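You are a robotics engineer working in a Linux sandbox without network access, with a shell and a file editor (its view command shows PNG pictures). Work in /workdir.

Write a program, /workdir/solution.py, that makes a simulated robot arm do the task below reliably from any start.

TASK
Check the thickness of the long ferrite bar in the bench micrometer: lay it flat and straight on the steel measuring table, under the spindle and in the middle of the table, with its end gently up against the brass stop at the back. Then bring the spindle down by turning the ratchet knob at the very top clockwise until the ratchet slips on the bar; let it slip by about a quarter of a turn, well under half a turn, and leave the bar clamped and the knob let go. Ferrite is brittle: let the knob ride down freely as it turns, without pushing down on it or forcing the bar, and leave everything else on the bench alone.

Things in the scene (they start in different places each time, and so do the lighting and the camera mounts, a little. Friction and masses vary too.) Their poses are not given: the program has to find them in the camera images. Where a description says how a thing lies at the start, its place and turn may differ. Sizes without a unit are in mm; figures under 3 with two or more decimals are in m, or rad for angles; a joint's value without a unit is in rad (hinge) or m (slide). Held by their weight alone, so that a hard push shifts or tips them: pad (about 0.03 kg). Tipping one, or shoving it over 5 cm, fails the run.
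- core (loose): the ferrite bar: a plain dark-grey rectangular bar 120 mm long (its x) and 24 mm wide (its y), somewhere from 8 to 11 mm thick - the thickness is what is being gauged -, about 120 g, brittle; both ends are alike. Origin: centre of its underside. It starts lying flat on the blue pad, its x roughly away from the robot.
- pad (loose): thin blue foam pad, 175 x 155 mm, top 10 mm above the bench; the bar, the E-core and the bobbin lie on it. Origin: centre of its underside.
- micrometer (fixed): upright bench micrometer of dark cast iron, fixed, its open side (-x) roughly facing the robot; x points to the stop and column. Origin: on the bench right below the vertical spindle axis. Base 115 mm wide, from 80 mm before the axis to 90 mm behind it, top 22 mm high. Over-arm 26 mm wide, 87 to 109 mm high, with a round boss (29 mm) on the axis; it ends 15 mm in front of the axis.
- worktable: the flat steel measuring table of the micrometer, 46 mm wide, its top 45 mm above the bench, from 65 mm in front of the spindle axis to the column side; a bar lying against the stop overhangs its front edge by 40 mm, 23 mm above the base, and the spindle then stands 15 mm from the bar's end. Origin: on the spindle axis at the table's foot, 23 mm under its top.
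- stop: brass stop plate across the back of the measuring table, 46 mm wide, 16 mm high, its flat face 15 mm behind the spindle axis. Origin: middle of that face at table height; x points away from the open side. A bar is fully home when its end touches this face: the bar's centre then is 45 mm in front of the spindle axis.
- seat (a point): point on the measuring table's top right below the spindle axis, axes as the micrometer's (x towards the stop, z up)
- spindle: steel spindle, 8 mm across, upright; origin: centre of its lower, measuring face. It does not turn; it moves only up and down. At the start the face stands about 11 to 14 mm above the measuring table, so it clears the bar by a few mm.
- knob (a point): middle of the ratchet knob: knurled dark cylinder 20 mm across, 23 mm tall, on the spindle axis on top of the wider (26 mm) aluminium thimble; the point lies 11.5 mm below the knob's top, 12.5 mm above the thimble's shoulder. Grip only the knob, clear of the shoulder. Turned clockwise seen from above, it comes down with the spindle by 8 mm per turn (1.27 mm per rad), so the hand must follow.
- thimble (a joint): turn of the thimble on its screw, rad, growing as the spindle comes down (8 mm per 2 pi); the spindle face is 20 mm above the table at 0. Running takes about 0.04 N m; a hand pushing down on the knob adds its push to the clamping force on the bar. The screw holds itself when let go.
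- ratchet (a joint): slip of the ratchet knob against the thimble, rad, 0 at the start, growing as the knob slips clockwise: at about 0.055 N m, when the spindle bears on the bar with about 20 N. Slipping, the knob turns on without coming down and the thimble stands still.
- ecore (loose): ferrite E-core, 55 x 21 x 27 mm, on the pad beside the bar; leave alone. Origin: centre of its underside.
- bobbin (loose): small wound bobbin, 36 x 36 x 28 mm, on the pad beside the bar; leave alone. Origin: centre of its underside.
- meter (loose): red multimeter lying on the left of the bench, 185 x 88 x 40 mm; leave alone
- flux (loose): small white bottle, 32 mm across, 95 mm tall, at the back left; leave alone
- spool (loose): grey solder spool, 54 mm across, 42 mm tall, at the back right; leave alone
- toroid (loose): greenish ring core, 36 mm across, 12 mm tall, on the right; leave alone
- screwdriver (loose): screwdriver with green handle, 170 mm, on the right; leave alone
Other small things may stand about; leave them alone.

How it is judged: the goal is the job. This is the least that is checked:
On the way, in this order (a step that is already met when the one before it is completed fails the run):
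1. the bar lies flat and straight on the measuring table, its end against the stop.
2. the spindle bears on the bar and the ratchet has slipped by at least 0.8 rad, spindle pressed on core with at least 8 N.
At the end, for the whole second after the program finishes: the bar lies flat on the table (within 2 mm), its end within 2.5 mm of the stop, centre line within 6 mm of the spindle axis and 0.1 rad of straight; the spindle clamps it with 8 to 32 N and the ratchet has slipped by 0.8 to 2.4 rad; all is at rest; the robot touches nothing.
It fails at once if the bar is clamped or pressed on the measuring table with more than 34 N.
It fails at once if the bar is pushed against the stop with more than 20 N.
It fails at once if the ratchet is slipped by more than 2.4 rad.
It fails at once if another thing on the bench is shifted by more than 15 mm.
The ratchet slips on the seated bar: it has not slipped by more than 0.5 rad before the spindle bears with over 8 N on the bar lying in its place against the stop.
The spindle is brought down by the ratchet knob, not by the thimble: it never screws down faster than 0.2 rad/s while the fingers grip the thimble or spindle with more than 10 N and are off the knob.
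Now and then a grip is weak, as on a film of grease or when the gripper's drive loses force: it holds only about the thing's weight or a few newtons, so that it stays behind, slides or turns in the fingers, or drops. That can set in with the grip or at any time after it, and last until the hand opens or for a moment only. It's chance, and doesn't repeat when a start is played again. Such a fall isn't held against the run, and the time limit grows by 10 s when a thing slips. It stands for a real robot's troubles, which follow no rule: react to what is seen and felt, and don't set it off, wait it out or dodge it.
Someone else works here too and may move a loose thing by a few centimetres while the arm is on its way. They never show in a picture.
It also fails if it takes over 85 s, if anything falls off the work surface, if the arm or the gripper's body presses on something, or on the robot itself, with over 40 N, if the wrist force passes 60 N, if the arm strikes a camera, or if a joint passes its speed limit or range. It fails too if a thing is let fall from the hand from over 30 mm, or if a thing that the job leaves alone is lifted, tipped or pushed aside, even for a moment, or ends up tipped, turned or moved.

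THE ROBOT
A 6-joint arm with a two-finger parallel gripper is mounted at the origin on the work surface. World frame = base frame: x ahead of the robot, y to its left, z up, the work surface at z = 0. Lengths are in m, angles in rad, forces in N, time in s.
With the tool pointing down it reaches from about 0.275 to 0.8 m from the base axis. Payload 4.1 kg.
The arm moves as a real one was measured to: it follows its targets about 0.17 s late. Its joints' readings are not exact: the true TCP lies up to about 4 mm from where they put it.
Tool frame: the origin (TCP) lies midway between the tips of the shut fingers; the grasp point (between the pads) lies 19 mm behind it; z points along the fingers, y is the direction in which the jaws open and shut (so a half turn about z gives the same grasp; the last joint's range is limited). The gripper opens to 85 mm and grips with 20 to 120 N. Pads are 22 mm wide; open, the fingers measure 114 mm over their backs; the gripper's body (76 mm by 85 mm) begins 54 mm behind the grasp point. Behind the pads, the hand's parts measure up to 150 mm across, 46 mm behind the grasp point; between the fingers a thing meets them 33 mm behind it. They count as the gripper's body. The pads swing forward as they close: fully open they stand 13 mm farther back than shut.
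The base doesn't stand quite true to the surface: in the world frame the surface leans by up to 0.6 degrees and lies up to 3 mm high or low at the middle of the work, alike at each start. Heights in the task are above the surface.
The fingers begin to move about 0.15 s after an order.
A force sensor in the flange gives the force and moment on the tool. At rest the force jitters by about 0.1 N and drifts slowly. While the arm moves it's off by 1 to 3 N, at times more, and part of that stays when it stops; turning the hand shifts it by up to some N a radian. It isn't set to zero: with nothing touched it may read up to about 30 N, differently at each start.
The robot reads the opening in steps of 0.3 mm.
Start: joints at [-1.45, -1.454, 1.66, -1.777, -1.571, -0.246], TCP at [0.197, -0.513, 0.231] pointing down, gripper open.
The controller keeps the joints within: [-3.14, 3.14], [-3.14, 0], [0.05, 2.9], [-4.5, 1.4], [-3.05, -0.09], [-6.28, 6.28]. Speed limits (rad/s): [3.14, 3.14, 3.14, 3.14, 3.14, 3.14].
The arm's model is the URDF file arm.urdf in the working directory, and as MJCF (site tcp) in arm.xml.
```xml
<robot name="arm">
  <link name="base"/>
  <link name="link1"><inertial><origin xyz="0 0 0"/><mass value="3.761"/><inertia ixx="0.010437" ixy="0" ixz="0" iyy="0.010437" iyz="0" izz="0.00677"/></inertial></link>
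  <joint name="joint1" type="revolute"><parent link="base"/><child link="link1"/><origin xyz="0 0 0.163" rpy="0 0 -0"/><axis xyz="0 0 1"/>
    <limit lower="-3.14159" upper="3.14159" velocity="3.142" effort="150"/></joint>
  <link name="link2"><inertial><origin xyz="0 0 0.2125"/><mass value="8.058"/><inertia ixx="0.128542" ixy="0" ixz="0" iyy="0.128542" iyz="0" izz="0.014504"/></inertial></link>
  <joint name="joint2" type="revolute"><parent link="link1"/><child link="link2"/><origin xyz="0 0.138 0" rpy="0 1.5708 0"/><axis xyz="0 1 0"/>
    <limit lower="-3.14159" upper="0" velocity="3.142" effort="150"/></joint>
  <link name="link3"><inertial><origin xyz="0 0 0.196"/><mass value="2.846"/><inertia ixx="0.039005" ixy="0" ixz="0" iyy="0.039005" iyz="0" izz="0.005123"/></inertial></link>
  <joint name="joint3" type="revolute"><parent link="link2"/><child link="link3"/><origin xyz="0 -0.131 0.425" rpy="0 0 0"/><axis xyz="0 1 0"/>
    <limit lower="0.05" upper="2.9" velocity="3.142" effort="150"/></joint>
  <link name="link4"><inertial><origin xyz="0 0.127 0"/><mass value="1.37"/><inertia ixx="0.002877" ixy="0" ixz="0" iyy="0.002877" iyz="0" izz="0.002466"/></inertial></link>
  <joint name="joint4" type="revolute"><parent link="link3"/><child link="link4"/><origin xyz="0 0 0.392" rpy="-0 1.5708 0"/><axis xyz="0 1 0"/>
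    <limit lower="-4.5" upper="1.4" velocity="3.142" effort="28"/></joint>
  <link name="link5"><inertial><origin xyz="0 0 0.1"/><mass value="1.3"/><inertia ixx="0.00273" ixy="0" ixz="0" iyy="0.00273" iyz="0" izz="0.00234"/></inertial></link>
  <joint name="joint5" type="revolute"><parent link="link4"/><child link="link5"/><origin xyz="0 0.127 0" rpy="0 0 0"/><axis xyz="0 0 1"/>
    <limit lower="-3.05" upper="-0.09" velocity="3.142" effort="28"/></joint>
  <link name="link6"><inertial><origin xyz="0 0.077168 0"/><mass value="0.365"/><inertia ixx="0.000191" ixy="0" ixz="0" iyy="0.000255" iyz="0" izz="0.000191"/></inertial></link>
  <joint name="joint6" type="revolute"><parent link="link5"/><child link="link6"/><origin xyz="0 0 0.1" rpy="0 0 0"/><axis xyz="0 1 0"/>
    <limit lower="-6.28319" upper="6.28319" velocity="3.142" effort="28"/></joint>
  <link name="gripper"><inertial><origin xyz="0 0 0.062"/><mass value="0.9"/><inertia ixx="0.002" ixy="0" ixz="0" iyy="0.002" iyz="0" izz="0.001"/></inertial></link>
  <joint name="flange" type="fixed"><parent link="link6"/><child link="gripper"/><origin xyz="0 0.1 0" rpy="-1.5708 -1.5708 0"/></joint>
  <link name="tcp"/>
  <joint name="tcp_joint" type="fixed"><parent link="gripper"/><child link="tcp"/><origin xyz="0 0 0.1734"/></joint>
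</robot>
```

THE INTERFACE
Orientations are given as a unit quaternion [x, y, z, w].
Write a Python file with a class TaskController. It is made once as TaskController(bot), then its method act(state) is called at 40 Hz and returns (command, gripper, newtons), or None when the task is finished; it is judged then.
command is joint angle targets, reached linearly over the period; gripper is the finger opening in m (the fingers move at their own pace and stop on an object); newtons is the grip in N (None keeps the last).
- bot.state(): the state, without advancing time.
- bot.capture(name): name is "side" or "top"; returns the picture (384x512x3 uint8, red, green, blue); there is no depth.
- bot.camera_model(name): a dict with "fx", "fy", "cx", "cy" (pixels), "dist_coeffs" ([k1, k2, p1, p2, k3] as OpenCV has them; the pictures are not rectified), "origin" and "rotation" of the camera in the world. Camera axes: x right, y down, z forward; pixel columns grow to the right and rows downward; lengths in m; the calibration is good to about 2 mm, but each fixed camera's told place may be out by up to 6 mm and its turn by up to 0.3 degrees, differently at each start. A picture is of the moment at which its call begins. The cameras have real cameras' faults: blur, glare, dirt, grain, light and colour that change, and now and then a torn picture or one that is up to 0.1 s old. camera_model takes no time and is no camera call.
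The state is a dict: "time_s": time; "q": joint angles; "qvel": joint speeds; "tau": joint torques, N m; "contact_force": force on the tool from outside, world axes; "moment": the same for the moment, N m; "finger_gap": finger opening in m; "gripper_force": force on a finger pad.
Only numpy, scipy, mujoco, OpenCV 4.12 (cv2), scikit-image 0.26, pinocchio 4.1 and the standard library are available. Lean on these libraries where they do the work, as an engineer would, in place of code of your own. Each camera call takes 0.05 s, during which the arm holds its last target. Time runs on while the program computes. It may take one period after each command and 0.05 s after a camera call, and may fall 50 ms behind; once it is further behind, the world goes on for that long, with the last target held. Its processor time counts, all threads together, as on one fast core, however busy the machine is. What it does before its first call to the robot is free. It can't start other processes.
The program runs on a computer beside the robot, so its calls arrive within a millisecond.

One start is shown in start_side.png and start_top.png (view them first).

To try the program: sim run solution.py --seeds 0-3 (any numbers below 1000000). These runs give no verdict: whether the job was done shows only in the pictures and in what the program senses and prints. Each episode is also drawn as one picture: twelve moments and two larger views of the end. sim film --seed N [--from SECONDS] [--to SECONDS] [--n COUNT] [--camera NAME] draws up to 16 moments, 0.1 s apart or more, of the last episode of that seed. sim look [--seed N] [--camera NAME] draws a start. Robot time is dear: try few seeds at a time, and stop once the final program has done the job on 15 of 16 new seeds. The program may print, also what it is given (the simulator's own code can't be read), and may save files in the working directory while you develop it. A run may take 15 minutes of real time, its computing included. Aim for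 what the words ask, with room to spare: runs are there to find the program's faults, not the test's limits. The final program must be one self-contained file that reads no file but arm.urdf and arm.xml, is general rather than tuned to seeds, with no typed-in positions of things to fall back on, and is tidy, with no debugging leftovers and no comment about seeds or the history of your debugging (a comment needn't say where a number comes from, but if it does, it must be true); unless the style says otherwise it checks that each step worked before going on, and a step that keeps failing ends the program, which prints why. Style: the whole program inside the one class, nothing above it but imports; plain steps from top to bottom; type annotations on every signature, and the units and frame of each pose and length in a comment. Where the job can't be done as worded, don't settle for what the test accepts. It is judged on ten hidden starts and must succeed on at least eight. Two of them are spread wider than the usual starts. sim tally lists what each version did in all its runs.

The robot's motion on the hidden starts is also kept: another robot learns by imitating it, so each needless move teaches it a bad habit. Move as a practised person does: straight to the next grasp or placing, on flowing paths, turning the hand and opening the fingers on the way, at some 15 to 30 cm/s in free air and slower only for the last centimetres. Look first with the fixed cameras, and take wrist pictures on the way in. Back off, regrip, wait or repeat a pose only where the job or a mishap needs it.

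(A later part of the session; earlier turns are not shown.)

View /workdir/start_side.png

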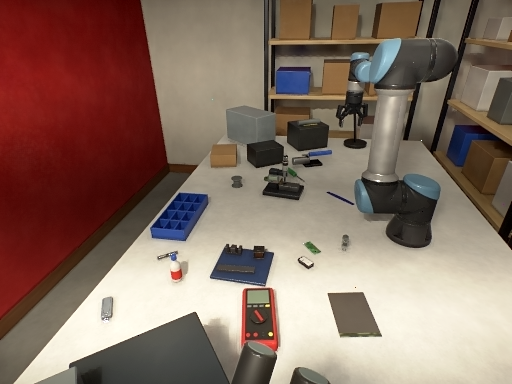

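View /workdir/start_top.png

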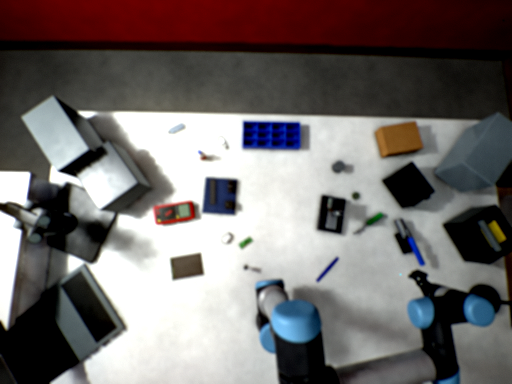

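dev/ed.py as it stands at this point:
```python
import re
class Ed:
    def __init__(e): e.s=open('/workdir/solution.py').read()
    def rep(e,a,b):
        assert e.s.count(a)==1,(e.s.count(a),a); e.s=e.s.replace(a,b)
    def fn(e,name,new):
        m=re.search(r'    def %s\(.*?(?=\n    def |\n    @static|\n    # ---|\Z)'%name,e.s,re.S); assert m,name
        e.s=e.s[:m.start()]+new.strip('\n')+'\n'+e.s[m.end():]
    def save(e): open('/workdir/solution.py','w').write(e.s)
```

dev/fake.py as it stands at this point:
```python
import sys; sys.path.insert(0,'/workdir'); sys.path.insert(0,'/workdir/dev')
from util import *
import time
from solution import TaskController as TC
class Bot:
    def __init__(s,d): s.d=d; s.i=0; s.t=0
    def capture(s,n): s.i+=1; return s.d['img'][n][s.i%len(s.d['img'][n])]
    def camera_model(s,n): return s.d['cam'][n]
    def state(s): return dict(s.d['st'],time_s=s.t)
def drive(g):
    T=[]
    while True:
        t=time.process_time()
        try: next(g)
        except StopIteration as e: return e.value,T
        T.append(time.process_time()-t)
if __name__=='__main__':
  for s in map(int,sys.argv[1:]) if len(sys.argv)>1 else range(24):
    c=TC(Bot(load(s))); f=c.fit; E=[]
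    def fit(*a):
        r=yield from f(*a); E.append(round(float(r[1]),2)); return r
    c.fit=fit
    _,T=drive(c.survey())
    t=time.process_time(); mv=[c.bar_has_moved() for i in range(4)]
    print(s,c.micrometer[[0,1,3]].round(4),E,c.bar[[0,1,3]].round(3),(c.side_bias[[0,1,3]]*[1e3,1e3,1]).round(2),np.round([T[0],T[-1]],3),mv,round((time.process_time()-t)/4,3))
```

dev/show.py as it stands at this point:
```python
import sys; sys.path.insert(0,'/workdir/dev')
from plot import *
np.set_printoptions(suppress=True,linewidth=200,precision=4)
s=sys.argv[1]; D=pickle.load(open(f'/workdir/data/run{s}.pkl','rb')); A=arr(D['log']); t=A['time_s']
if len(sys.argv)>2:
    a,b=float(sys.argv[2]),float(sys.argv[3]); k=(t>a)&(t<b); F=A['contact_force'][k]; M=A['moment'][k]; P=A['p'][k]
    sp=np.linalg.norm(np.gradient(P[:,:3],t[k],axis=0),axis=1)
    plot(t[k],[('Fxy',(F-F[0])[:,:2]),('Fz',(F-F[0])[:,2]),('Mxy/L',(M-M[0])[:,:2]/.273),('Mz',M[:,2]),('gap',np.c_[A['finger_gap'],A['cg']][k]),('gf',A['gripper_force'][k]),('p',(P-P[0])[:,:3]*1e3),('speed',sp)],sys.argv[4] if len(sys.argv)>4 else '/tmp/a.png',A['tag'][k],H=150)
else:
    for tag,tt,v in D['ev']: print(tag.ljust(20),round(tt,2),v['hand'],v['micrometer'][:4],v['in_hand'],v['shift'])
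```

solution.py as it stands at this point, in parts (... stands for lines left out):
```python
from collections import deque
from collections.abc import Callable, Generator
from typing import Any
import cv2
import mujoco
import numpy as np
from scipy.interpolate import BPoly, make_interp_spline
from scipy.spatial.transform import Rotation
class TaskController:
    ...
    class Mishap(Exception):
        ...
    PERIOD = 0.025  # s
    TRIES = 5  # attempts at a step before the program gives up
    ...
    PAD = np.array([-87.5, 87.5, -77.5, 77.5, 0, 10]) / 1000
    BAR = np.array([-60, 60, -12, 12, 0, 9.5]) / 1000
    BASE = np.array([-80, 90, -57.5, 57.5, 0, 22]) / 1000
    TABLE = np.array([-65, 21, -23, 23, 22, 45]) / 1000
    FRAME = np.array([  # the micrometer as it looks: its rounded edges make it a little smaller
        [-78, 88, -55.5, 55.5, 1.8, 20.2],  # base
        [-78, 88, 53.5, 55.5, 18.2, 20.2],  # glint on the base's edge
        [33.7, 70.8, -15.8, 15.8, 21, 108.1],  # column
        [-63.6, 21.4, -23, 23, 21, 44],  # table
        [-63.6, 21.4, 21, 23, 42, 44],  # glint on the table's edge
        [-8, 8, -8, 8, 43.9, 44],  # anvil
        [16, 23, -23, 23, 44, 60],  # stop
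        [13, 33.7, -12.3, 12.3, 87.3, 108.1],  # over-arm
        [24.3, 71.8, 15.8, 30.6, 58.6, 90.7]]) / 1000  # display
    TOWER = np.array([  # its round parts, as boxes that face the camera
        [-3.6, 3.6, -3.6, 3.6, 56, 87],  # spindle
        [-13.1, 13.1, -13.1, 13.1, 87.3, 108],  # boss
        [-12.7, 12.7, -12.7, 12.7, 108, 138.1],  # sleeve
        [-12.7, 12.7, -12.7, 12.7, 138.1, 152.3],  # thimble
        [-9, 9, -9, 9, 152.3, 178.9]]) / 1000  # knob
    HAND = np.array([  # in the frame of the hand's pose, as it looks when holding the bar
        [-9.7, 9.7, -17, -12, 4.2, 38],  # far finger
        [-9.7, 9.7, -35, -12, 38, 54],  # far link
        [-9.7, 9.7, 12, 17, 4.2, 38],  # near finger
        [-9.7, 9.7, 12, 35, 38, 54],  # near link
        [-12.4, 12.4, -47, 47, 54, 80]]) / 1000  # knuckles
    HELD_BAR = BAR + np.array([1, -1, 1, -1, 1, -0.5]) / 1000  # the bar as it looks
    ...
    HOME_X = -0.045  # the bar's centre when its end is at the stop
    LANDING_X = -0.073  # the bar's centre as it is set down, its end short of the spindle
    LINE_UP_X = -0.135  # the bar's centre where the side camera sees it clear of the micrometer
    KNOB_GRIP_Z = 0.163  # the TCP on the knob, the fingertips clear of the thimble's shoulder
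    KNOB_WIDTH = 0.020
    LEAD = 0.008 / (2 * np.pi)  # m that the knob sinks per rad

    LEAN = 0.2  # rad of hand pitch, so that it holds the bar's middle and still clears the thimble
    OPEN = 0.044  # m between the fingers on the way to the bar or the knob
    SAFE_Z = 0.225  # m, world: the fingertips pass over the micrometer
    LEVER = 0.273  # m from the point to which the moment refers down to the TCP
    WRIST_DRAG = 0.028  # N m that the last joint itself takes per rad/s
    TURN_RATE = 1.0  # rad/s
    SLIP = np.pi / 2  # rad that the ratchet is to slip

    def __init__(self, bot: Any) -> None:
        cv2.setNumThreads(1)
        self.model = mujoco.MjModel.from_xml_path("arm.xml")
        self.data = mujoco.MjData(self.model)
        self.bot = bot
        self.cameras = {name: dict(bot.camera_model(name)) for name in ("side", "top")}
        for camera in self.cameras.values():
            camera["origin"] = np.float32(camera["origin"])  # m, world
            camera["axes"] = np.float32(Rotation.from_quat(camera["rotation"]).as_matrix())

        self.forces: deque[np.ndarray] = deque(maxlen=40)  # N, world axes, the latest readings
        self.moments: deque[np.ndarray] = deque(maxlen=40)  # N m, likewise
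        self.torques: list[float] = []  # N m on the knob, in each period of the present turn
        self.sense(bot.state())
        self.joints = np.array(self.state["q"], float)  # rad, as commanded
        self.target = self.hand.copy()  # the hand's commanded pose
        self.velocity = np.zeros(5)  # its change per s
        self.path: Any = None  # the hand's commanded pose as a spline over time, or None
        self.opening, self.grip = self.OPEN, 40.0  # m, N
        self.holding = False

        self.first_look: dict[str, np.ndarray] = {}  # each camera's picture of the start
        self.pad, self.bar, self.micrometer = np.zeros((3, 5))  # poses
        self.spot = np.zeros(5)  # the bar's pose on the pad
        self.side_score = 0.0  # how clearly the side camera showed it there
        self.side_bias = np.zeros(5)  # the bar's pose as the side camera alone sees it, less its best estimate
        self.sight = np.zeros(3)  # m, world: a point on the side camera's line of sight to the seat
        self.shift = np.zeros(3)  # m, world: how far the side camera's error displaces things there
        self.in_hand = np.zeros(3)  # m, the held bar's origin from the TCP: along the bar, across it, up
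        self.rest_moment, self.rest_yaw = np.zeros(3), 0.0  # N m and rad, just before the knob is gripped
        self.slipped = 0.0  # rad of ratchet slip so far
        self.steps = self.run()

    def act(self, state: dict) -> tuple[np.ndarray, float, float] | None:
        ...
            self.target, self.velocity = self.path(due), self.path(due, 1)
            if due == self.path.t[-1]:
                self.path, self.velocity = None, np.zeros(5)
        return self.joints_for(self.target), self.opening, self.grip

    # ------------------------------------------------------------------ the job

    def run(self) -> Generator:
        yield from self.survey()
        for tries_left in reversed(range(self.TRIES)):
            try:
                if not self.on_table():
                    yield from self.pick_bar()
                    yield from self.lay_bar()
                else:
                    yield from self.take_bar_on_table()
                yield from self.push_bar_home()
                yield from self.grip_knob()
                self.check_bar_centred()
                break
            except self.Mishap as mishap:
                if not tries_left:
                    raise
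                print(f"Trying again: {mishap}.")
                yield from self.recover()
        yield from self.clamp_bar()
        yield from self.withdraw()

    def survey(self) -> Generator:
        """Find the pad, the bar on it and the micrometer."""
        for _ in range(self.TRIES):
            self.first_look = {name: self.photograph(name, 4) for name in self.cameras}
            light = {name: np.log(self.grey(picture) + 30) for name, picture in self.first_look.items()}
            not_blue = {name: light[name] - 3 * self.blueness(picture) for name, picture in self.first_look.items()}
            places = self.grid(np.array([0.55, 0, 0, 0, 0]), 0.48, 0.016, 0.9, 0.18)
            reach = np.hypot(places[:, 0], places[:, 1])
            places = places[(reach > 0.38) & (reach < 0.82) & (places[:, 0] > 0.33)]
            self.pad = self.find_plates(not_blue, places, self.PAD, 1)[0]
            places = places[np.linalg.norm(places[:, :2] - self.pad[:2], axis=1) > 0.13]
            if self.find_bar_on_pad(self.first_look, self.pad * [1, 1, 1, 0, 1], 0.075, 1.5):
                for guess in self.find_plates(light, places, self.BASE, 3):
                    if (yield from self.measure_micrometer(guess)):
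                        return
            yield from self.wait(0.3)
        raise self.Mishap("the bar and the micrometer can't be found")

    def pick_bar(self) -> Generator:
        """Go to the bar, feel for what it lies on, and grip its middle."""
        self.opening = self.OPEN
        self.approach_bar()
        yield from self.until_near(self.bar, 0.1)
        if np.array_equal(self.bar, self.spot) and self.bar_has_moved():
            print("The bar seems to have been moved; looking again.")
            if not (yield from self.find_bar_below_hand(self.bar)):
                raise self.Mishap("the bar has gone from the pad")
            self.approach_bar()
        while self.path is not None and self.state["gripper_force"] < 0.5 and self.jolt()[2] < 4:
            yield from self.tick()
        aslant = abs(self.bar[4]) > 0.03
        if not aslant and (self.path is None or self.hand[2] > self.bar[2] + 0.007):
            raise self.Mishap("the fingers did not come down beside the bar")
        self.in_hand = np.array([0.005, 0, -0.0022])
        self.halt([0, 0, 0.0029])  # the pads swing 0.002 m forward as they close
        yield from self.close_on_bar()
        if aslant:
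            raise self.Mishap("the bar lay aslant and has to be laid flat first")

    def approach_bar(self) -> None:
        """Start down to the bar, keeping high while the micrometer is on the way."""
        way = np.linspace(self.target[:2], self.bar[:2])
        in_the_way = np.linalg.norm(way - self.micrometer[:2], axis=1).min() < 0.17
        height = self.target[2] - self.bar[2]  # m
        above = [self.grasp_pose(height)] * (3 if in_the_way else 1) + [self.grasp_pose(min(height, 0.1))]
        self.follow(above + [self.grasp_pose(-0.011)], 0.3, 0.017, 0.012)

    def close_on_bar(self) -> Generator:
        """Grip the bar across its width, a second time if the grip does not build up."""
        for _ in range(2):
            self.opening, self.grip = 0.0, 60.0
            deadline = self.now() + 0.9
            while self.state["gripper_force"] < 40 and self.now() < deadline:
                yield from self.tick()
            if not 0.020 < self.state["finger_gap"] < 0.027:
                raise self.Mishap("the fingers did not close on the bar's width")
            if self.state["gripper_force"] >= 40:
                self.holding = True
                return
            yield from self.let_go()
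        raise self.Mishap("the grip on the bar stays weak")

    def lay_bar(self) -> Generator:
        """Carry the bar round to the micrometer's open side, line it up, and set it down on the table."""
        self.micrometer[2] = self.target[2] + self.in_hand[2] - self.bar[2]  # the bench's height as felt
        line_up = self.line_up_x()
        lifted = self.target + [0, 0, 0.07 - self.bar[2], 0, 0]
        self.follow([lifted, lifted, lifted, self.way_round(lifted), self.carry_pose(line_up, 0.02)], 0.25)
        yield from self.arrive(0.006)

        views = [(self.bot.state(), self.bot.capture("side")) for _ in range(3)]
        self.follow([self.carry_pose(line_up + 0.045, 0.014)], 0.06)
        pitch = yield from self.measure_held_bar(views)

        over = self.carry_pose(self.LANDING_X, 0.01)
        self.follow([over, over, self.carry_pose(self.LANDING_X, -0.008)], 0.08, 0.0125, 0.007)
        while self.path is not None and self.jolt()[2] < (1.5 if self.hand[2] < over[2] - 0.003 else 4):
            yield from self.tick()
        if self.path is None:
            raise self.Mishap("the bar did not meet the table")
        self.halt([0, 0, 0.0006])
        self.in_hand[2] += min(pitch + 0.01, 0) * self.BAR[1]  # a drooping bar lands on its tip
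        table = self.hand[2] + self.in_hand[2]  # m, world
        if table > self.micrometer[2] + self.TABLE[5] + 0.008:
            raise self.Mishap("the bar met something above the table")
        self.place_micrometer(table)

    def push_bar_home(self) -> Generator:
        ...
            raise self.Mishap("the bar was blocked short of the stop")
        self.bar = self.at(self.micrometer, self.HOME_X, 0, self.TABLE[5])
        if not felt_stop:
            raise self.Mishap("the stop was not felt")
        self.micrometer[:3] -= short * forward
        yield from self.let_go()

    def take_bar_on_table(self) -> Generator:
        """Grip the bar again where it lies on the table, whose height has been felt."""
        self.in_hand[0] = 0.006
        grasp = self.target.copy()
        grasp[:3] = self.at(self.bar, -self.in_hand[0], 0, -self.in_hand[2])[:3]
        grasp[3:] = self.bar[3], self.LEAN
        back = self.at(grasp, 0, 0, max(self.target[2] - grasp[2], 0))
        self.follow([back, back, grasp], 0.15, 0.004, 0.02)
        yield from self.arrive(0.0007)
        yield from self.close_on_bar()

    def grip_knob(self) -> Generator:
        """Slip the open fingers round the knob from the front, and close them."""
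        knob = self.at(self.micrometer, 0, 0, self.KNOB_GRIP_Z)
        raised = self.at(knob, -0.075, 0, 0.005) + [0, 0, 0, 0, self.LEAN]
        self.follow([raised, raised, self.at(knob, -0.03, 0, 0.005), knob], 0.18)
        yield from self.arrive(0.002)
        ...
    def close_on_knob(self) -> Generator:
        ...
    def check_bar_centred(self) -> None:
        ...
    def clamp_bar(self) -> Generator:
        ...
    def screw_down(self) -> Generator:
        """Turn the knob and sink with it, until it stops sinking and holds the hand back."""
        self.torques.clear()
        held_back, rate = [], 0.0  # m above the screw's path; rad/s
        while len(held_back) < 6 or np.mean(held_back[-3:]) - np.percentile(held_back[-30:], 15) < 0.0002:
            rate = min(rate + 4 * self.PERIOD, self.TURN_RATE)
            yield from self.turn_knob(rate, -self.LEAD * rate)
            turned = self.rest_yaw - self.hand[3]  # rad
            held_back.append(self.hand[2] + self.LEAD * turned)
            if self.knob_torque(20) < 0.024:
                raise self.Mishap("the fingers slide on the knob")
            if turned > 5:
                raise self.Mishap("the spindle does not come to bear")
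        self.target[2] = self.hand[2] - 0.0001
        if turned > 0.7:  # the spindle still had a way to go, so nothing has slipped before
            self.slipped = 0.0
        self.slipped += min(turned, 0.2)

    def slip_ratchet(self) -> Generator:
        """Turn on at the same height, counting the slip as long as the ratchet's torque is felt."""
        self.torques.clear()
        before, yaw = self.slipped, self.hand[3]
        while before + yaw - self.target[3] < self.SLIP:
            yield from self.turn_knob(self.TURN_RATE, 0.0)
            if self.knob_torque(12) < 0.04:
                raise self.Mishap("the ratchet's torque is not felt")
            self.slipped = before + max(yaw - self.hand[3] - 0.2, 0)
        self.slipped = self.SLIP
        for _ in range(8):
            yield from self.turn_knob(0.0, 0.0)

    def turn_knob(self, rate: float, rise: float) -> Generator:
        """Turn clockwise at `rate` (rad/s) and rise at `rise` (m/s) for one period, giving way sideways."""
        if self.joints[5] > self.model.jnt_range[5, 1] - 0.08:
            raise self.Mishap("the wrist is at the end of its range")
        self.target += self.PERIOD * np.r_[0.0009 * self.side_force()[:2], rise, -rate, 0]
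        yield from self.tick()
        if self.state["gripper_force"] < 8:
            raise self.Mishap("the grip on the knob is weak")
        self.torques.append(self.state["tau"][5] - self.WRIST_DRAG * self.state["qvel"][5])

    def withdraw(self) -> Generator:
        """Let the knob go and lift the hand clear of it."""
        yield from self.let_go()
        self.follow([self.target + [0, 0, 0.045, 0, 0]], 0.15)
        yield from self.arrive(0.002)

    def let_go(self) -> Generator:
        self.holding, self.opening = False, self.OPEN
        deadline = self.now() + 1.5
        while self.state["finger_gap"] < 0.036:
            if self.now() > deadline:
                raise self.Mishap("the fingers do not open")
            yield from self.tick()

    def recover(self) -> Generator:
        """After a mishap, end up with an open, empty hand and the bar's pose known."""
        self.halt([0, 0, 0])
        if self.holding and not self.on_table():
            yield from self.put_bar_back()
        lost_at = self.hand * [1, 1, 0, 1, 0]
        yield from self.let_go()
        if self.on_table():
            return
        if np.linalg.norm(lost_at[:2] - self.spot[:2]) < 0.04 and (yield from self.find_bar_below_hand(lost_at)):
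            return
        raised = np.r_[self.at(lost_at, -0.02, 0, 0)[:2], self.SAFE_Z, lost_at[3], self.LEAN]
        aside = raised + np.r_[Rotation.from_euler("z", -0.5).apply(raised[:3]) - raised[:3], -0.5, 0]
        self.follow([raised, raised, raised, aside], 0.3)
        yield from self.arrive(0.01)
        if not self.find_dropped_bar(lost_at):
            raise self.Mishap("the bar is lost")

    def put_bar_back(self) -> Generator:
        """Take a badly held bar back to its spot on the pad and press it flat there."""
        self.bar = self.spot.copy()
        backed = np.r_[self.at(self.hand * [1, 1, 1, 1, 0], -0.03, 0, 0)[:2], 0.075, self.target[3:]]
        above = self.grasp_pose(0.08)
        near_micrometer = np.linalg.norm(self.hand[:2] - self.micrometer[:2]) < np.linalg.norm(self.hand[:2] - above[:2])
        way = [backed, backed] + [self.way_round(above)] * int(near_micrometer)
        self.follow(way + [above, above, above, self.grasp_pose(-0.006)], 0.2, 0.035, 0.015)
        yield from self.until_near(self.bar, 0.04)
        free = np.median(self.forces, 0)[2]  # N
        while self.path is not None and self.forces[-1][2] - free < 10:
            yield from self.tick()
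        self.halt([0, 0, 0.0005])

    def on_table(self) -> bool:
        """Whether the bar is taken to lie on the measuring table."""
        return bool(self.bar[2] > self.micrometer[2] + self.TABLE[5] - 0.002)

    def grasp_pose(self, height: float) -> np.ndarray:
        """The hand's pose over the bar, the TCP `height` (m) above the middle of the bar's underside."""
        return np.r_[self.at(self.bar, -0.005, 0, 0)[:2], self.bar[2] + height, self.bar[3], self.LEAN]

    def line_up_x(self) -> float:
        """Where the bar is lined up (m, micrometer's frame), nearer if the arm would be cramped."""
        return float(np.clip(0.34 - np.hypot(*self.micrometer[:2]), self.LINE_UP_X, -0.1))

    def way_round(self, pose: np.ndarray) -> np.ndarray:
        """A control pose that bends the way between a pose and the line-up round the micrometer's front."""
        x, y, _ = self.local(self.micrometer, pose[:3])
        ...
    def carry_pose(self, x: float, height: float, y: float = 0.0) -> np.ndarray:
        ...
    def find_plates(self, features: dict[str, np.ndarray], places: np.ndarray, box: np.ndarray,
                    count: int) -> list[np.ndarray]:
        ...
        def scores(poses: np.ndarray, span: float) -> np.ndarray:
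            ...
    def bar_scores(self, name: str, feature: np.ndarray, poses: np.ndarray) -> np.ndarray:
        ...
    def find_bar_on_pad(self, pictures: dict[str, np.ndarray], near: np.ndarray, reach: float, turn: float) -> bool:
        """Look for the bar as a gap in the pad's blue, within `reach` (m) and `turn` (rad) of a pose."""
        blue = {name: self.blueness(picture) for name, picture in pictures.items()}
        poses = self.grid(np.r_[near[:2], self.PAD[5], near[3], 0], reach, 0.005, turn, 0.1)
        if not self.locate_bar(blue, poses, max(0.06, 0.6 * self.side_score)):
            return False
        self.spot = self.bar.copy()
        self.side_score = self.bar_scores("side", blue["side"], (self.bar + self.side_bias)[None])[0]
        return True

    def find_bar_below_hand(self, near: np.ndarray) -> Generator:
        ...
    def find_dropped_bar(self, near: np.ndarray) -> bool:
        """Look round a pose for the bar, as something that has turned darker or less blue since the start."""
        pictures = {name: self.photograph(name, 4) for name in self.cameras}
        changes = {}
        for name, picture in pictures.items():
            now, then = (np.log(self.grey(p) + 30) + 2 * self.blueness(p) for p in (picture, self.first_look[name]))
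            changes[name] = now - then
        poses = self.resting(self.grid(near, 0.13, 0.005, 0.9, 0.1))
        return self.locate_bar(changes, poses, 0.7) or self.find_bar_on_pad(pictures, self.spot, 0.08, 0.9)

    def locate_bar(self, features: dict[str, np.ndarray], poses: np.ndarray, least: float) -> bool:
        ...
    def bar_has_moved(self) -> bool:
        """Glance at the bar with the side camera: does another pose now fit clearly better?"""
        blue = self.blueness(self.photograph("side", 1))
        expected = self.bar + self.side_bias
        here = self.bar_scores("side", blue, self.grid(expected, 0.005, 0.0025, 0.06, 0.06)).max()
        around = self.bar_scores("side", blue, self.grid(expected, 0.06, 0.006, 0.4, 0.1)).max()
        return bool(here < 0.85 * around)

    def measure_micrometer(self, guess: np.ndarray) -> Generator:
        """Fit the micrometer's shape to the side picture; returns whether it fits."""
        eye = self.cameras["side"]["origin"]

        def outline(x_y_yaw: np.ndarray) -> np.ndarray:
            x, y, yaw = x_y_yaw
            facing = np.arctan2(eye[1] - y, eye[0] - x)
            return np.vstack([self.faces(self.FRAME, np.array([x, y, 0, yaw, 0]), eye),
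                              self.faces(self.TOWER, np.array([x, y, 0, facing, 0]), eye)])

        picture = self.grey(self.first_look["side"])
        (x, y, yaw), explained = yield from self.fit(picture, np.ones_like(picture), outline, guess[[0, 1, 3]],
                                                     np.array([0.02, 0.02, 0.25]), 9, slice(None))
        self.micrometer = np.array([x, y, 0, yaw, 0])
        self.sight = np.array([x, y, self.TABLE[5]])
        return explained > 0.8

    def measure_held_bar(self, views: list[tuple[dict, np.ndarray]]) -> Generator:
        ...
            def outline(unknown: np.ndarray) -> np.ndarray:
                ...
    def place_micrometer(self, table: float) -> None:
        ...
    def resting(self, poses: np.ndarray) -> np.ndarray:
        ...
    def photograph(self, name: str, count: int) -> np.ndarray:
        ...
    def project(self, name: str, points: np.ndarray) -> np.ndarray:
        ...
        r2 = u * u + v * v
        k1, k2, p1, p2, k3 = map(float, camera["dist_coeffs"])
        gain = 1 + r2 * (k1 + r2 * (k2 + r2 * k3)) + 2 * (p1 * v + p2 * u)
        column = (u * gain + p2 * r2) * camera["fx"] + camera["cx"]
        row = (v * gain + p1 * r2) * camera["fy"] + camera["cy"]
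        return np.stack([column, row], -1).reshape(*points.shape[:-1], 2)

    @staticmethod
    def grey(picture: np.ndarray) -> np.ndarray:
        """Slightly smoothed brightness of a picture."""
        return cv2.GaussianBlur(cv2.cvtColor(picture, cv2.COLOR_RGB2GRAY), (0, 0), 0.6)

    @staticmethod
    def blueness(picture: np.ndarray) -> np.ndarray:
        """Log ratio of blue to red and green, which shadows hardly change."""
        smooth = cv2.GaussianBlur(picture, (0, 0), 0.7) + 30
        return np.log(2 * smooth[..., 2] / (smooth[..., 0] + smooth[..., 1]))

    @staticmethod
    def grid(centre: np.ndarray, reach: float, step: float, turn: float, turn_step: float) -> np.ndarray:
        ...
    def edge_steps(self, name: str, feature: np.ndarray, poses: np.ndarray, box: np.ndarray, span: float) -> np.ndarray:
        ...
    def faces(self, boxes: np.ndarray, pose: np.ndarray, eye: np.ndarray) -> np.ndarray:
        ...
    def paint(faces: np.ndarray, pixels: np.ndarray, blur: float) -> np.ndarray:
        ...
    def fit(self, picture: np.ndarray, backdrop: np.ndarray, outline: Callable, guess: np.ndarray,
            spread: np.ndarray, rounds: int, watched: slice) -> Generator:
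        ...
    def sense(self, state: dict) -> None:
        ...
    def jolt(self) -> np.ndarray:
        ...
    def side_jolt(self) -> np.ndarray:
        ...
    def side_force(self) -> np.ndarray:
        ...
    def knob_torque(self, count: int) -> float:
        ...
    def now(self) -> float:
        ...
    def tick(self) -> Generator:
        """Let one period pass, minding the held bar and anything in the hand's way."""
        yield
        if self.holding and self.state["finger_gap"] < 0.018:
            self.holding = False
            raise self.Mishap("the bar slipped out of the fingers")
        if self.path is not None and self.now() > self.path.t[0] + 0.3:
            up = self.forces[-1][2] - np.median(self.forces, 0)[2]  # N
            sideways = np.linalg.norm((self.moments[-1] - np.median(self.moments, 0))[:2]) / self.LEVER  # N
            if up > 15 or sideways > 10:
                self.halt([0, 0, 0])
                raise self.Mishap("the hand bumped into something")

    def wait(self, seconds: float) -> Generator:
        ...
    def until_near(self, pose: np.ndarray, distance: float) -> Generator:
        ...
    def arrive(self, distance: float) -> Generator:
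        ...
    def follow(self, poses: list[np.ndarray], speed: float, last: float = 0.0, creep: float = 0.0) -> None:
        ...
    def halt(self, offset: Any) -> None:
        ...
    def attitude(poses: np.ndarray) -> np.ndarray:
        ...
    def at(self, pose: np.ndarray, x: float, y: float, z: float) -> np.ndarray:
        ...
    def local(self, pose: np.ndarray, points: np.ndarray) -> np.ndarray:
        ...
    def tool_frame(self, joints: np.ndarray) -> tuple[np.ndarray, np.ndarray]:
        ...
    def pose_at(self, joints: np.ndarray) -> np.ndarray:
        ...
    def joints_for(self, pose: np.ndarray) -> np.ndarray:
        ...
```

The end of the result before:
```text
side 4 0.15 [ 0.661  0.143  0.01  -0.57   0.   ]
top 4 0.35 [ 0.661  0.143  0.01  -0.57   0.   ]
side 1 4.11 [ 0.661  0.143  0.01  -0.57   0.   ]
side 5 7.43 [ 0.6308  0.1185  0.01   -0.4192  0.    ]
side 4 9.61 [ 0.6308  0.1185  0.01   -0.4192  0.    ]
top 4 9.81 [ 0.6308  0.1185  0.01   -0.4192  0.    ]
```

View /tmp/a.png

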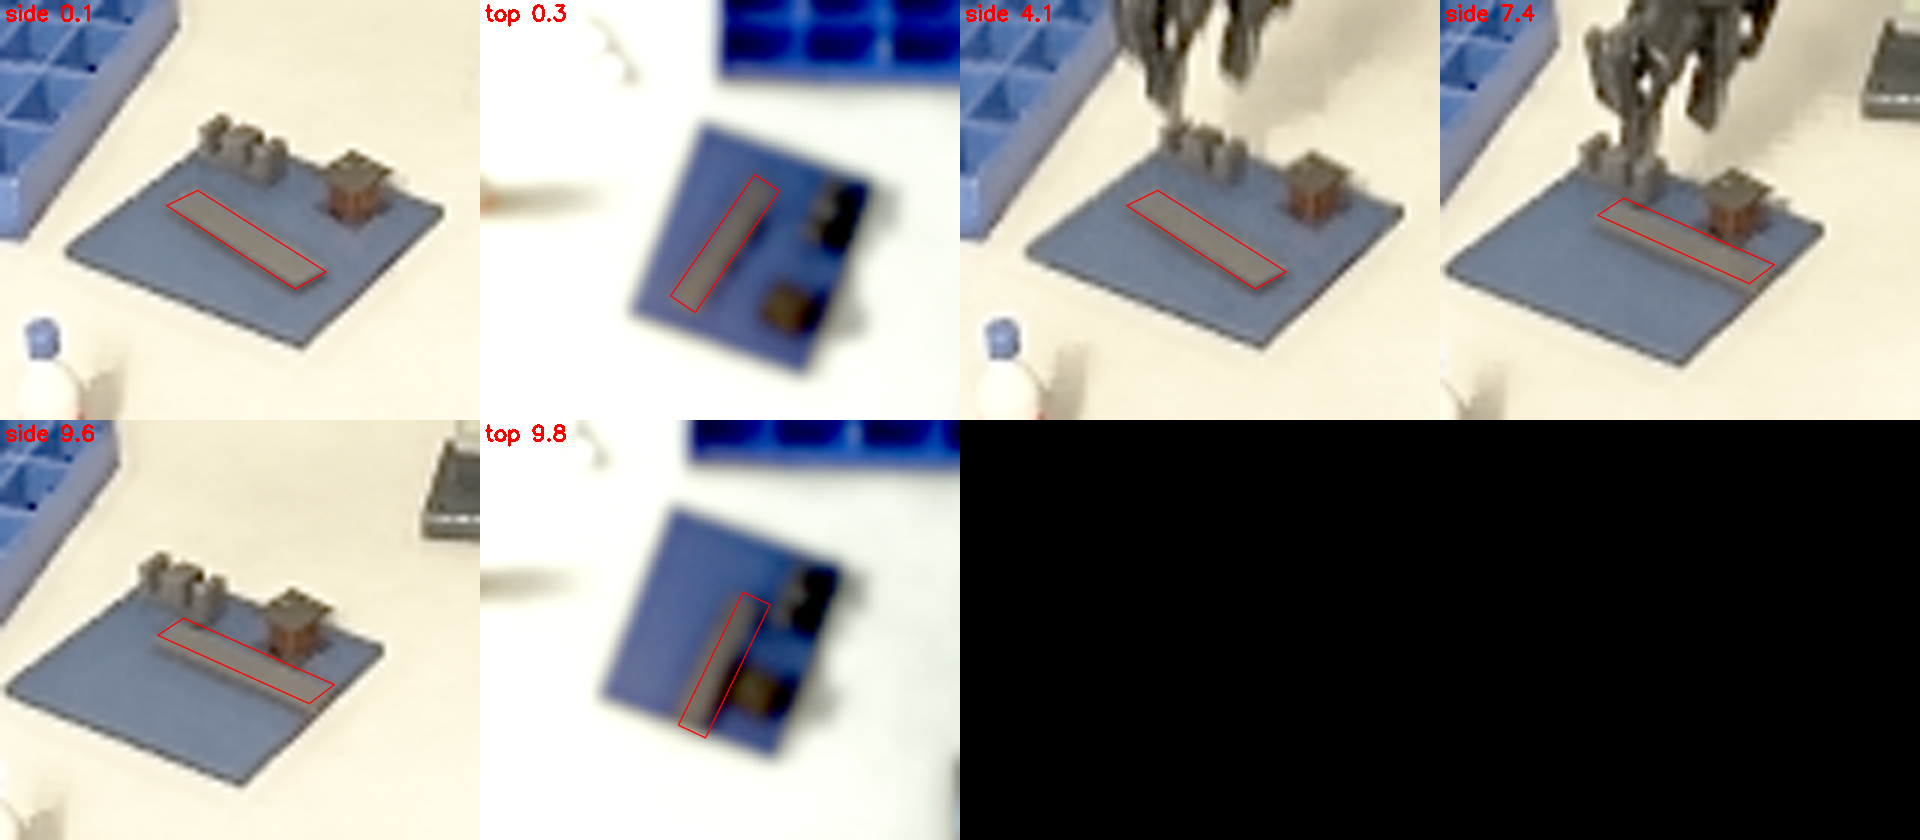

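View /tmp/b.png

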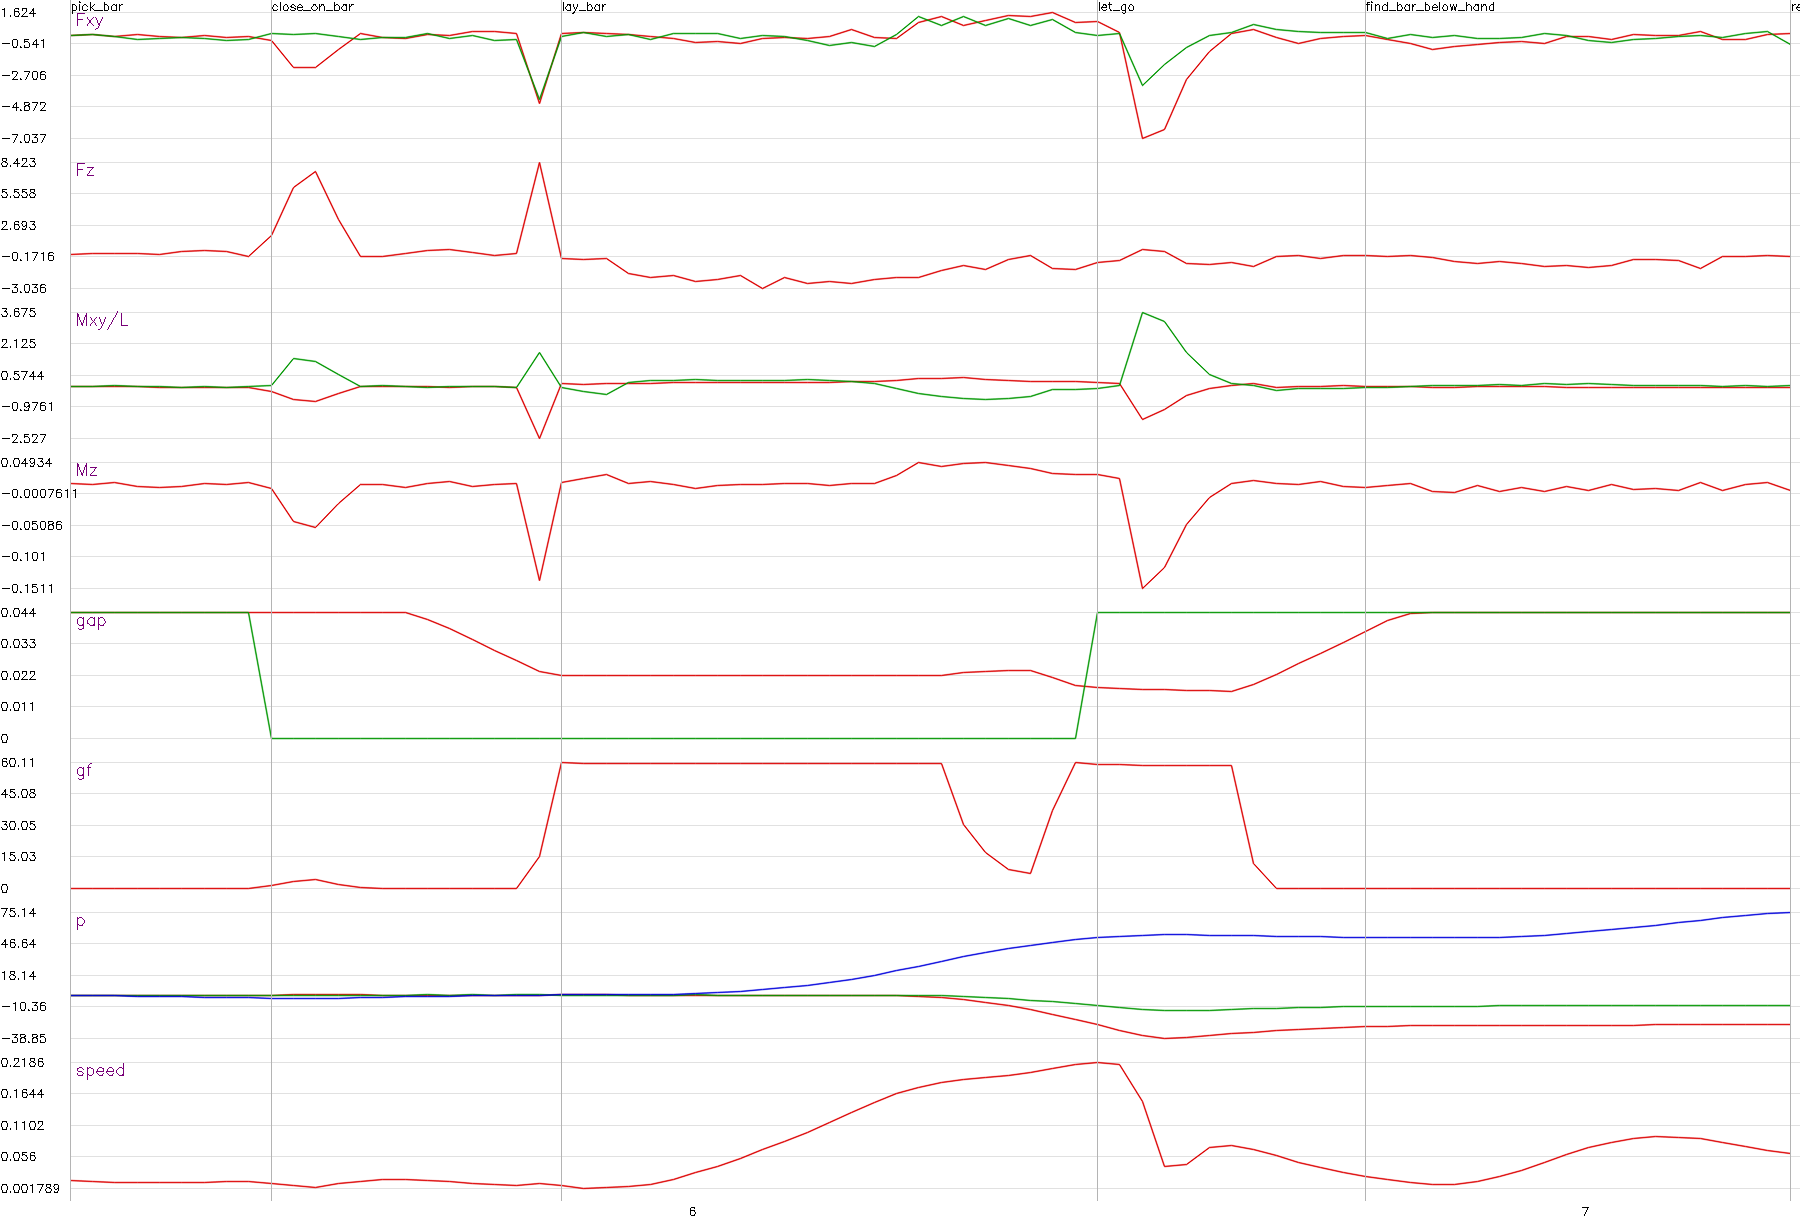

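```bash
cd /workdir; python - <<'E'
import sys; sys.path.insert(0,'dev')
from ed import *
e=Ed()
e.rep('''        self.holding = False

''','''        self.least_gap = 0.0  # m; while the bar is held, fingers closer than this mean that it has slipped
        self.last_held = np.zeros(5)  # the hand's pose when it last had the bar, or tried to take it

''')
e.rep('''    OPEN = 0.044''','''    GRASP_X = -0.005  # m along the bar from its centre to the TCP, if there is room for the fingers
    OPEN = 0.044''')
e.rep("# the bar's pose on the pad","# the bar's pose at the start, where there is room round it")
e.rep("        self.slipped = 0.0  #","        self.orbit = 0.0  # m per rad that the hand swings sideways to keep the knob as its pivot\n        self.slipped = 0.0  #")
e.fn('run','''
    def run(self) -> Generator:
        yield from self.survey()
        for attempt in range(1, self.TRIES + 1):
            try:
                if attempt > 1:
                    yield from self.recover()
                if self.on_table():
                    yield from self.take_bar_on_table()
                else:
                    yield from self.pick_bar(first_try=attempt == 1)
                    yield from self.lay_bar()
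                yield from self.push_bar_home()
                yield from self.grip_knob()
                self.check_bar_centred()
                break
            except self.Mishap as mishap:
                if attempt == self.TRIES:
                    raise
                print(f"Trying again: {mishap}.")
        yield from self.clamp_bar()
        yield from self.withdraw()
''')
e.rep('''0.075, 1.5):
''','''0.075, 1.5):
                self.spot = self.bar.copy()
''')
e.rep('''        self.spot = self.bar.copy()
        self.side_score = self.bar_scores("side", blue["side"], (self.bar + self.side_bias)[None])[0]
''','''        self.side_score = self.bar_scores("side", blue["side"], (self.bar + self.side_bias)[None])[0]
''')
e.fn('pick_bar','''
    def pick_bar(self, first_try: bool) -> Generator:
        """Go to the bar, feel for what it lies on, and grip it."""
        self.approach_bar()
        yield from self.until_near(self.bar, 0.1)
        if first_try and self.bar_has_moved():
            print("The bar seems to have been moved; looking again.")
            if not (yield from self.find_bar_below_hand(self.bar)):
                raise self.Mishap("the bar has gone from its place")
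            self.approach_bar()
        while self.path is not None and self.state["gripper_force"] < 0.5 and self.jolt()[2] < 4:
            yield from self.tick()
        touched, aslant = self.path is not None, abs(self.bar[4]) > 0.03
        self.halt([0, 0, 0.0029])  # the pads swing 0.002 m forward as they close
        if self.hand[2] > self.bar[2] + 0.007 or not (touched or aslant):
            raise self.Mishap("the fingers did not come down beside the bar")
        yield from self.close_on_bar()
        if aslant or not 0 <= self.in_hand[0] <= 0.025:
            raise self.Mishap("the bar has to be laid down where it can be gripped better")
''')
e.fn('approach_bar','''
    def approach_bar(self) -> None:
        """Start down to the bar: high while the micrometer is on the way, warily if the bar has strayed."""
        strayed = abs(self.local(self.spot, self.bar[:3])[1]) > 0.012 or self.bar[2] != self.spot[2]
        self.in_hand = np.array([-(self.free_grasp_x() if strayed else self.GRASP_X), 0, -0.0022])
        self.opening, self.last_held = self.OPEN, self.grasp_pose(0)
        way = np.linspace(self.target[:2], self.bar[:2])
        in_the_way = np.linalg.norm(way - self.micrometer[:2], axis=1).min() < 0.17
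        height = self.target[2] - self.bar[2]  # m
        above = [self.grasp_pose(height)] * (3 if in_the_way or strayed else 1) + [self.grasp_pose(min(height, 0.1))]
        slow, creep = (0.045, 0.016) if strayed else (0.017, 0.012)  # m, m/s
        self.follow(above + [self.grasp_pose(-0.011)], 0.3, slow, creep)
''')
e.rep("                self.holding = True\n","                self.least_gap = 0.0208\n")
e.rep('''        self.follow([lifted, lifted, lifted, self.way_round(lifted), self.carry_pose(line_up, 0.02)], 0.25)
''','''        self.follow([lifted, lifted] + self.way_round(lifted) + [self.carry_pose(line_up, 0.02)], 0.25)
''')
e.fn('way_round','''
    def way_round(self, pose: np.ndarray) -> list[np.ndarray]:
        """Control poses from a pose over the pad to the line-up: back along the bar, then across in front."""
        x, y, _ = self.local(self.micrometer, pose[:3])
        backed = self.at(pose * [1, 1, 1, 1, 0], -0.06, 0, 0) + pose * [0, 0, 0, 0, 1]
        return [backed, self.carry_pose(self.line_up_x() - 0.02, 0.025, (0.6 if x > self.line_up_x() else 0.3) * y)]
''')
e.rep("self.at(self.bar, -0.005, 0, 0)[:2]","self.at(self.bar, -self.in_hand[0], 0, 0)[:2]")
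e.rep("        self.holding, self.opening = False, self.OPEN","        self.least_gap, self.opening = 0.0, self.OPEN")
e.rep('''        if self.holding and self.state["finger_gap"] < 0.018:
            self.holding = False
            raise self.Mishap("the bar slipped out of the fingers")
''','''        if self.least_gap:
            self.last_held = self.hand
            if self.state["finger_gap"] < self.least_gap:
                raise self.Mishap("the bar slipped in the fingers")
''')
e.fn('take_bar_on_table','''
    def take_bar_on_table(self) -> Generator:
        """Grip the bar again where it lies on the table, whose height has been felt."""
        x, y, _ = self.local(self.micrometer, self.bar[:3])
        self.in_hand = np.array([-self.GRASP_X, 0, -0.0022])
        grasp = self.carry_pose(x, 0.0005, y)
        above = grasp + [0, 0, max(self.target[2] - grasp[2], 0), 0, 0]
        above[:2] -= 0.25 * (above[2] - grasp[2]) * self.attitude(self.micrometer)[:2, 0]
        self.follow([above, above, above, grasp], 0.15, 0.004, 0.02)
        yield from self.arrive(0.0007)
        yield from self.close_on_bar()
''')
e.fn('recover','''
    def recover(self) -> Generator:
        """After a mishap, end up with an open, empty hand and the bar's pose known."""
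        self.least_gap = 0.0
        self.follow([self.target + 0.08 * self.velocity], 0.1)
        yield from self.wait(0.3)
        if 0.005 < self.state["finger_gap"] < 0.028 and not self.on_table():
            yield from self.put_bar_back()
        yield from self.let_go()
        if self.on_table():
            return
        near = self.last_held * [1, 1, 0, 1, 0]
        if np.linalg.norm(near[:2] - self.spot[:2]) < 0.05 and (yield from self.find_bar_below_hand(near)):
            return
        raised = np.r_[self.target[:2], self.SAFE_Z, self.target[3:]]
        aside = np.r_[Rotation.from_euler("z", -0.55).apply(near[:3])[:2], self.SAFE_Z, near[3], self.LEAN]
        self.follow([raised, raised, raised, aside], 0.3)
        yield from self.arrive(0.01)
        if not self.find_dropped_bar(near):
            raise self.Mishap("the bar is not to be seen")
''')
e.fn('put_bar_back','''
    def put_bar_back(self) -> Generator:
        """Take a badly held bar back to its spot on the pad and lay it flat there."""
        self.least_gap, self.bar = 0.004, self.spot.copy()
        x, y, z = self.local(self.micrometer, self.target[:3])
        over_table = x > -0.1 and abs(y) < 0.02 and z > self.TABLE[5] - 0.005
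        clear = self.target + np.r_[-0.035 * over_table * self.attitude(self.micrometer)[:, 0], 0, 0]
        raised, above = np.r_[clear[:2], max(clear[2], 0.075), clear[3:]], self.grasp_pose(0.07)
        way = [clear, clear, raised, raised]
        if np.hypot(x, y) < np.linalg.norm(self.target[:2] - above[:2]):
            way += self.way_round(above)[::-1]
        self.follow(way + [above, above, above, self.grasp_pose(-0.006)], 0.2, 0.04, 0.016)
        yield from self.wait(0.3)
        while self.path is not None and self.forces[-1][2] - np.median(self.forces, 0)[2] < 6:
            yield from self.tick()
        self.halt([0, 0, 0])
        rolled = self.state["finger_gap"] < 0.0208
        yield from self.let_go()
        if rolled:  # it may stand on its narrow side: a finger tips it towards the pad's free edge
            high = self.grasp_pose(0.016)
            outward = np.sign(self.local(self.spot, self.pad[:3])[1]) * -self.attitude(self.spot)[:, 1]
            self.follow([high, high, high, high + np.r_[0.028 * outward, 0, 0]], 0.04)
            yield from self.arrive(0.002)
''')
e.fn('turn_knob','''
    def turn_knob(self, rate: float, rise: float) -> Generator:
        """Turn clockwise at `rate` (rad/s) and rise at `rise` (m/s) for one period, giving way sideways."""
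        if self.joints[5] > self.model.jnt_range[5, 1] - 0.08:
            raise self.Mishap("the wrist is at the end of its range")
        side, jaws = self.side_force(), self.attitude(self.target)[:, 1]
        self.orbit += 0.0011 * side @ jaws * rate * self.PERIOD
        self.target += self.PERIOD * np.r_[(0.0009 * side + self.orbit * rate * jaws)[:2], rise, -rate, 0]
        yield from self.tick()
        if self.state["gripper_force"] < 8:
            raise self.Mishap("the grip on the knob is weak")
        self.torques.append(self.state["tau"][5] - self.WRIST_DRAG * self.state["qvel"][5])
''')
e.rep('''        self.torques.clear()
        held_back''','''        self.torques, self.orbit = [], 0.0
        held_back''')
e.rep('''            now, then = (np.log(self.grey(p) + 30) + 2 * self.blueness(p) for p in (picture, self.first_look[name]))
            changes[name] = now - then
''','''            changes[name] = self.openness(picture) - self.openness(self.first_look[name])
''')
e.rep('''        changes = {}
        for name, picture in pictures.items():
            changes[name] = self.openness(picture) - self.openness(self.first_look[name])
''','''        changes = {name: self.openness(pictures[name]) - self.openness(self.first_look[name]) for name in pictures}
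''')
e.rep('''    @staticmethod
    def grid(''','''    def openness(self, picture: np.ndarray) -> np.ndarray:
        """High on the light bench and on the blue pad, low on the dark things that lie there."""
        return np.log(self.grey(picture) + 30) + 2 * self.blueness(picture)

    @staticmethod
    def grid(''')
e.rep('''    def measure_micrometer(''','''    def free_grasp_x(self) -> float:
        """Where along the bar (m) the first top picture shows the most room for the fingers on both sides."""
        places = np.arange(-0.045, 0.046, 0.005)
        fingers = np.array([(x, y, 0.015) for x in (-0.014, 0, 0.012) for y in (-0.032, -0.024, 0.024, 0.032)])
        points = self.bar[:3] + (fingers + places[:, None, None] * [1, 0, 0]) @ self.attitude(self.bar).T
        pixels = np.float32(self.project("top", points))
        room = cv2.remap(self.openness(self.first_look["top"]), pixels, None, cv2.INTER_LINEAR)
        vacated = (np.abs(self.local(self.spot, points)[..., :2]) < [0.07, 0.024]).all(-1)
        room = np.minimum(np.where(vacated, np.inf, room), np.median(room))
        return float(places[np.argmax(room.min(1) - 10 * np.abs(places - self.GRASP_X))])

    def measure_micrometer(''')
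e.save()
E
grep -n holding solution.py; cat > /tmp/t.py <<'E'
import sys; sys.path.insert(0,'/workdir/dev')
from fake import *
np.set_printoptions(suppress=True,precision=3)
D=pickle.load(open('/workdir/data/run3.pkl','rb')); P=D['pics']
d=dict(cam=D['cam'],st=P[0][1],img={n:[p[2] for p in P[:8] if p[0]==n] for n in('side','top')})
c=TC(Bot(d)); drive(c.survey())
d['img']={'side':[p[2] for p in P[9:14]]}
near=np.array([.63,.136,0,-.52,0]); print(c.side_score, c.find_bar_on_pad({'side':c.photograph('side',5)},near,.06,.6),c.side_score,c.bar)
d['img']={n:[p[2] for p in P[14:22] if p[0]==n] for n in('side','top')}
t=time.time();print(c.find_dropped_bar(near),c.bar,time.time()-t,c.free_grasp_x())
E
python /tmp/t.py
```

```text
48:    HAND = np.array([  # in the frame of the hand's pose, as it looks when holding the bar
0.5732166 False 0.5732166 [ 0.661  0.143  0.01  -0.57   0.   ]
True [ 0.631  0.119  0.01  -0.419  0.   ] 0.2859160900115967 0.019999999999999976
```

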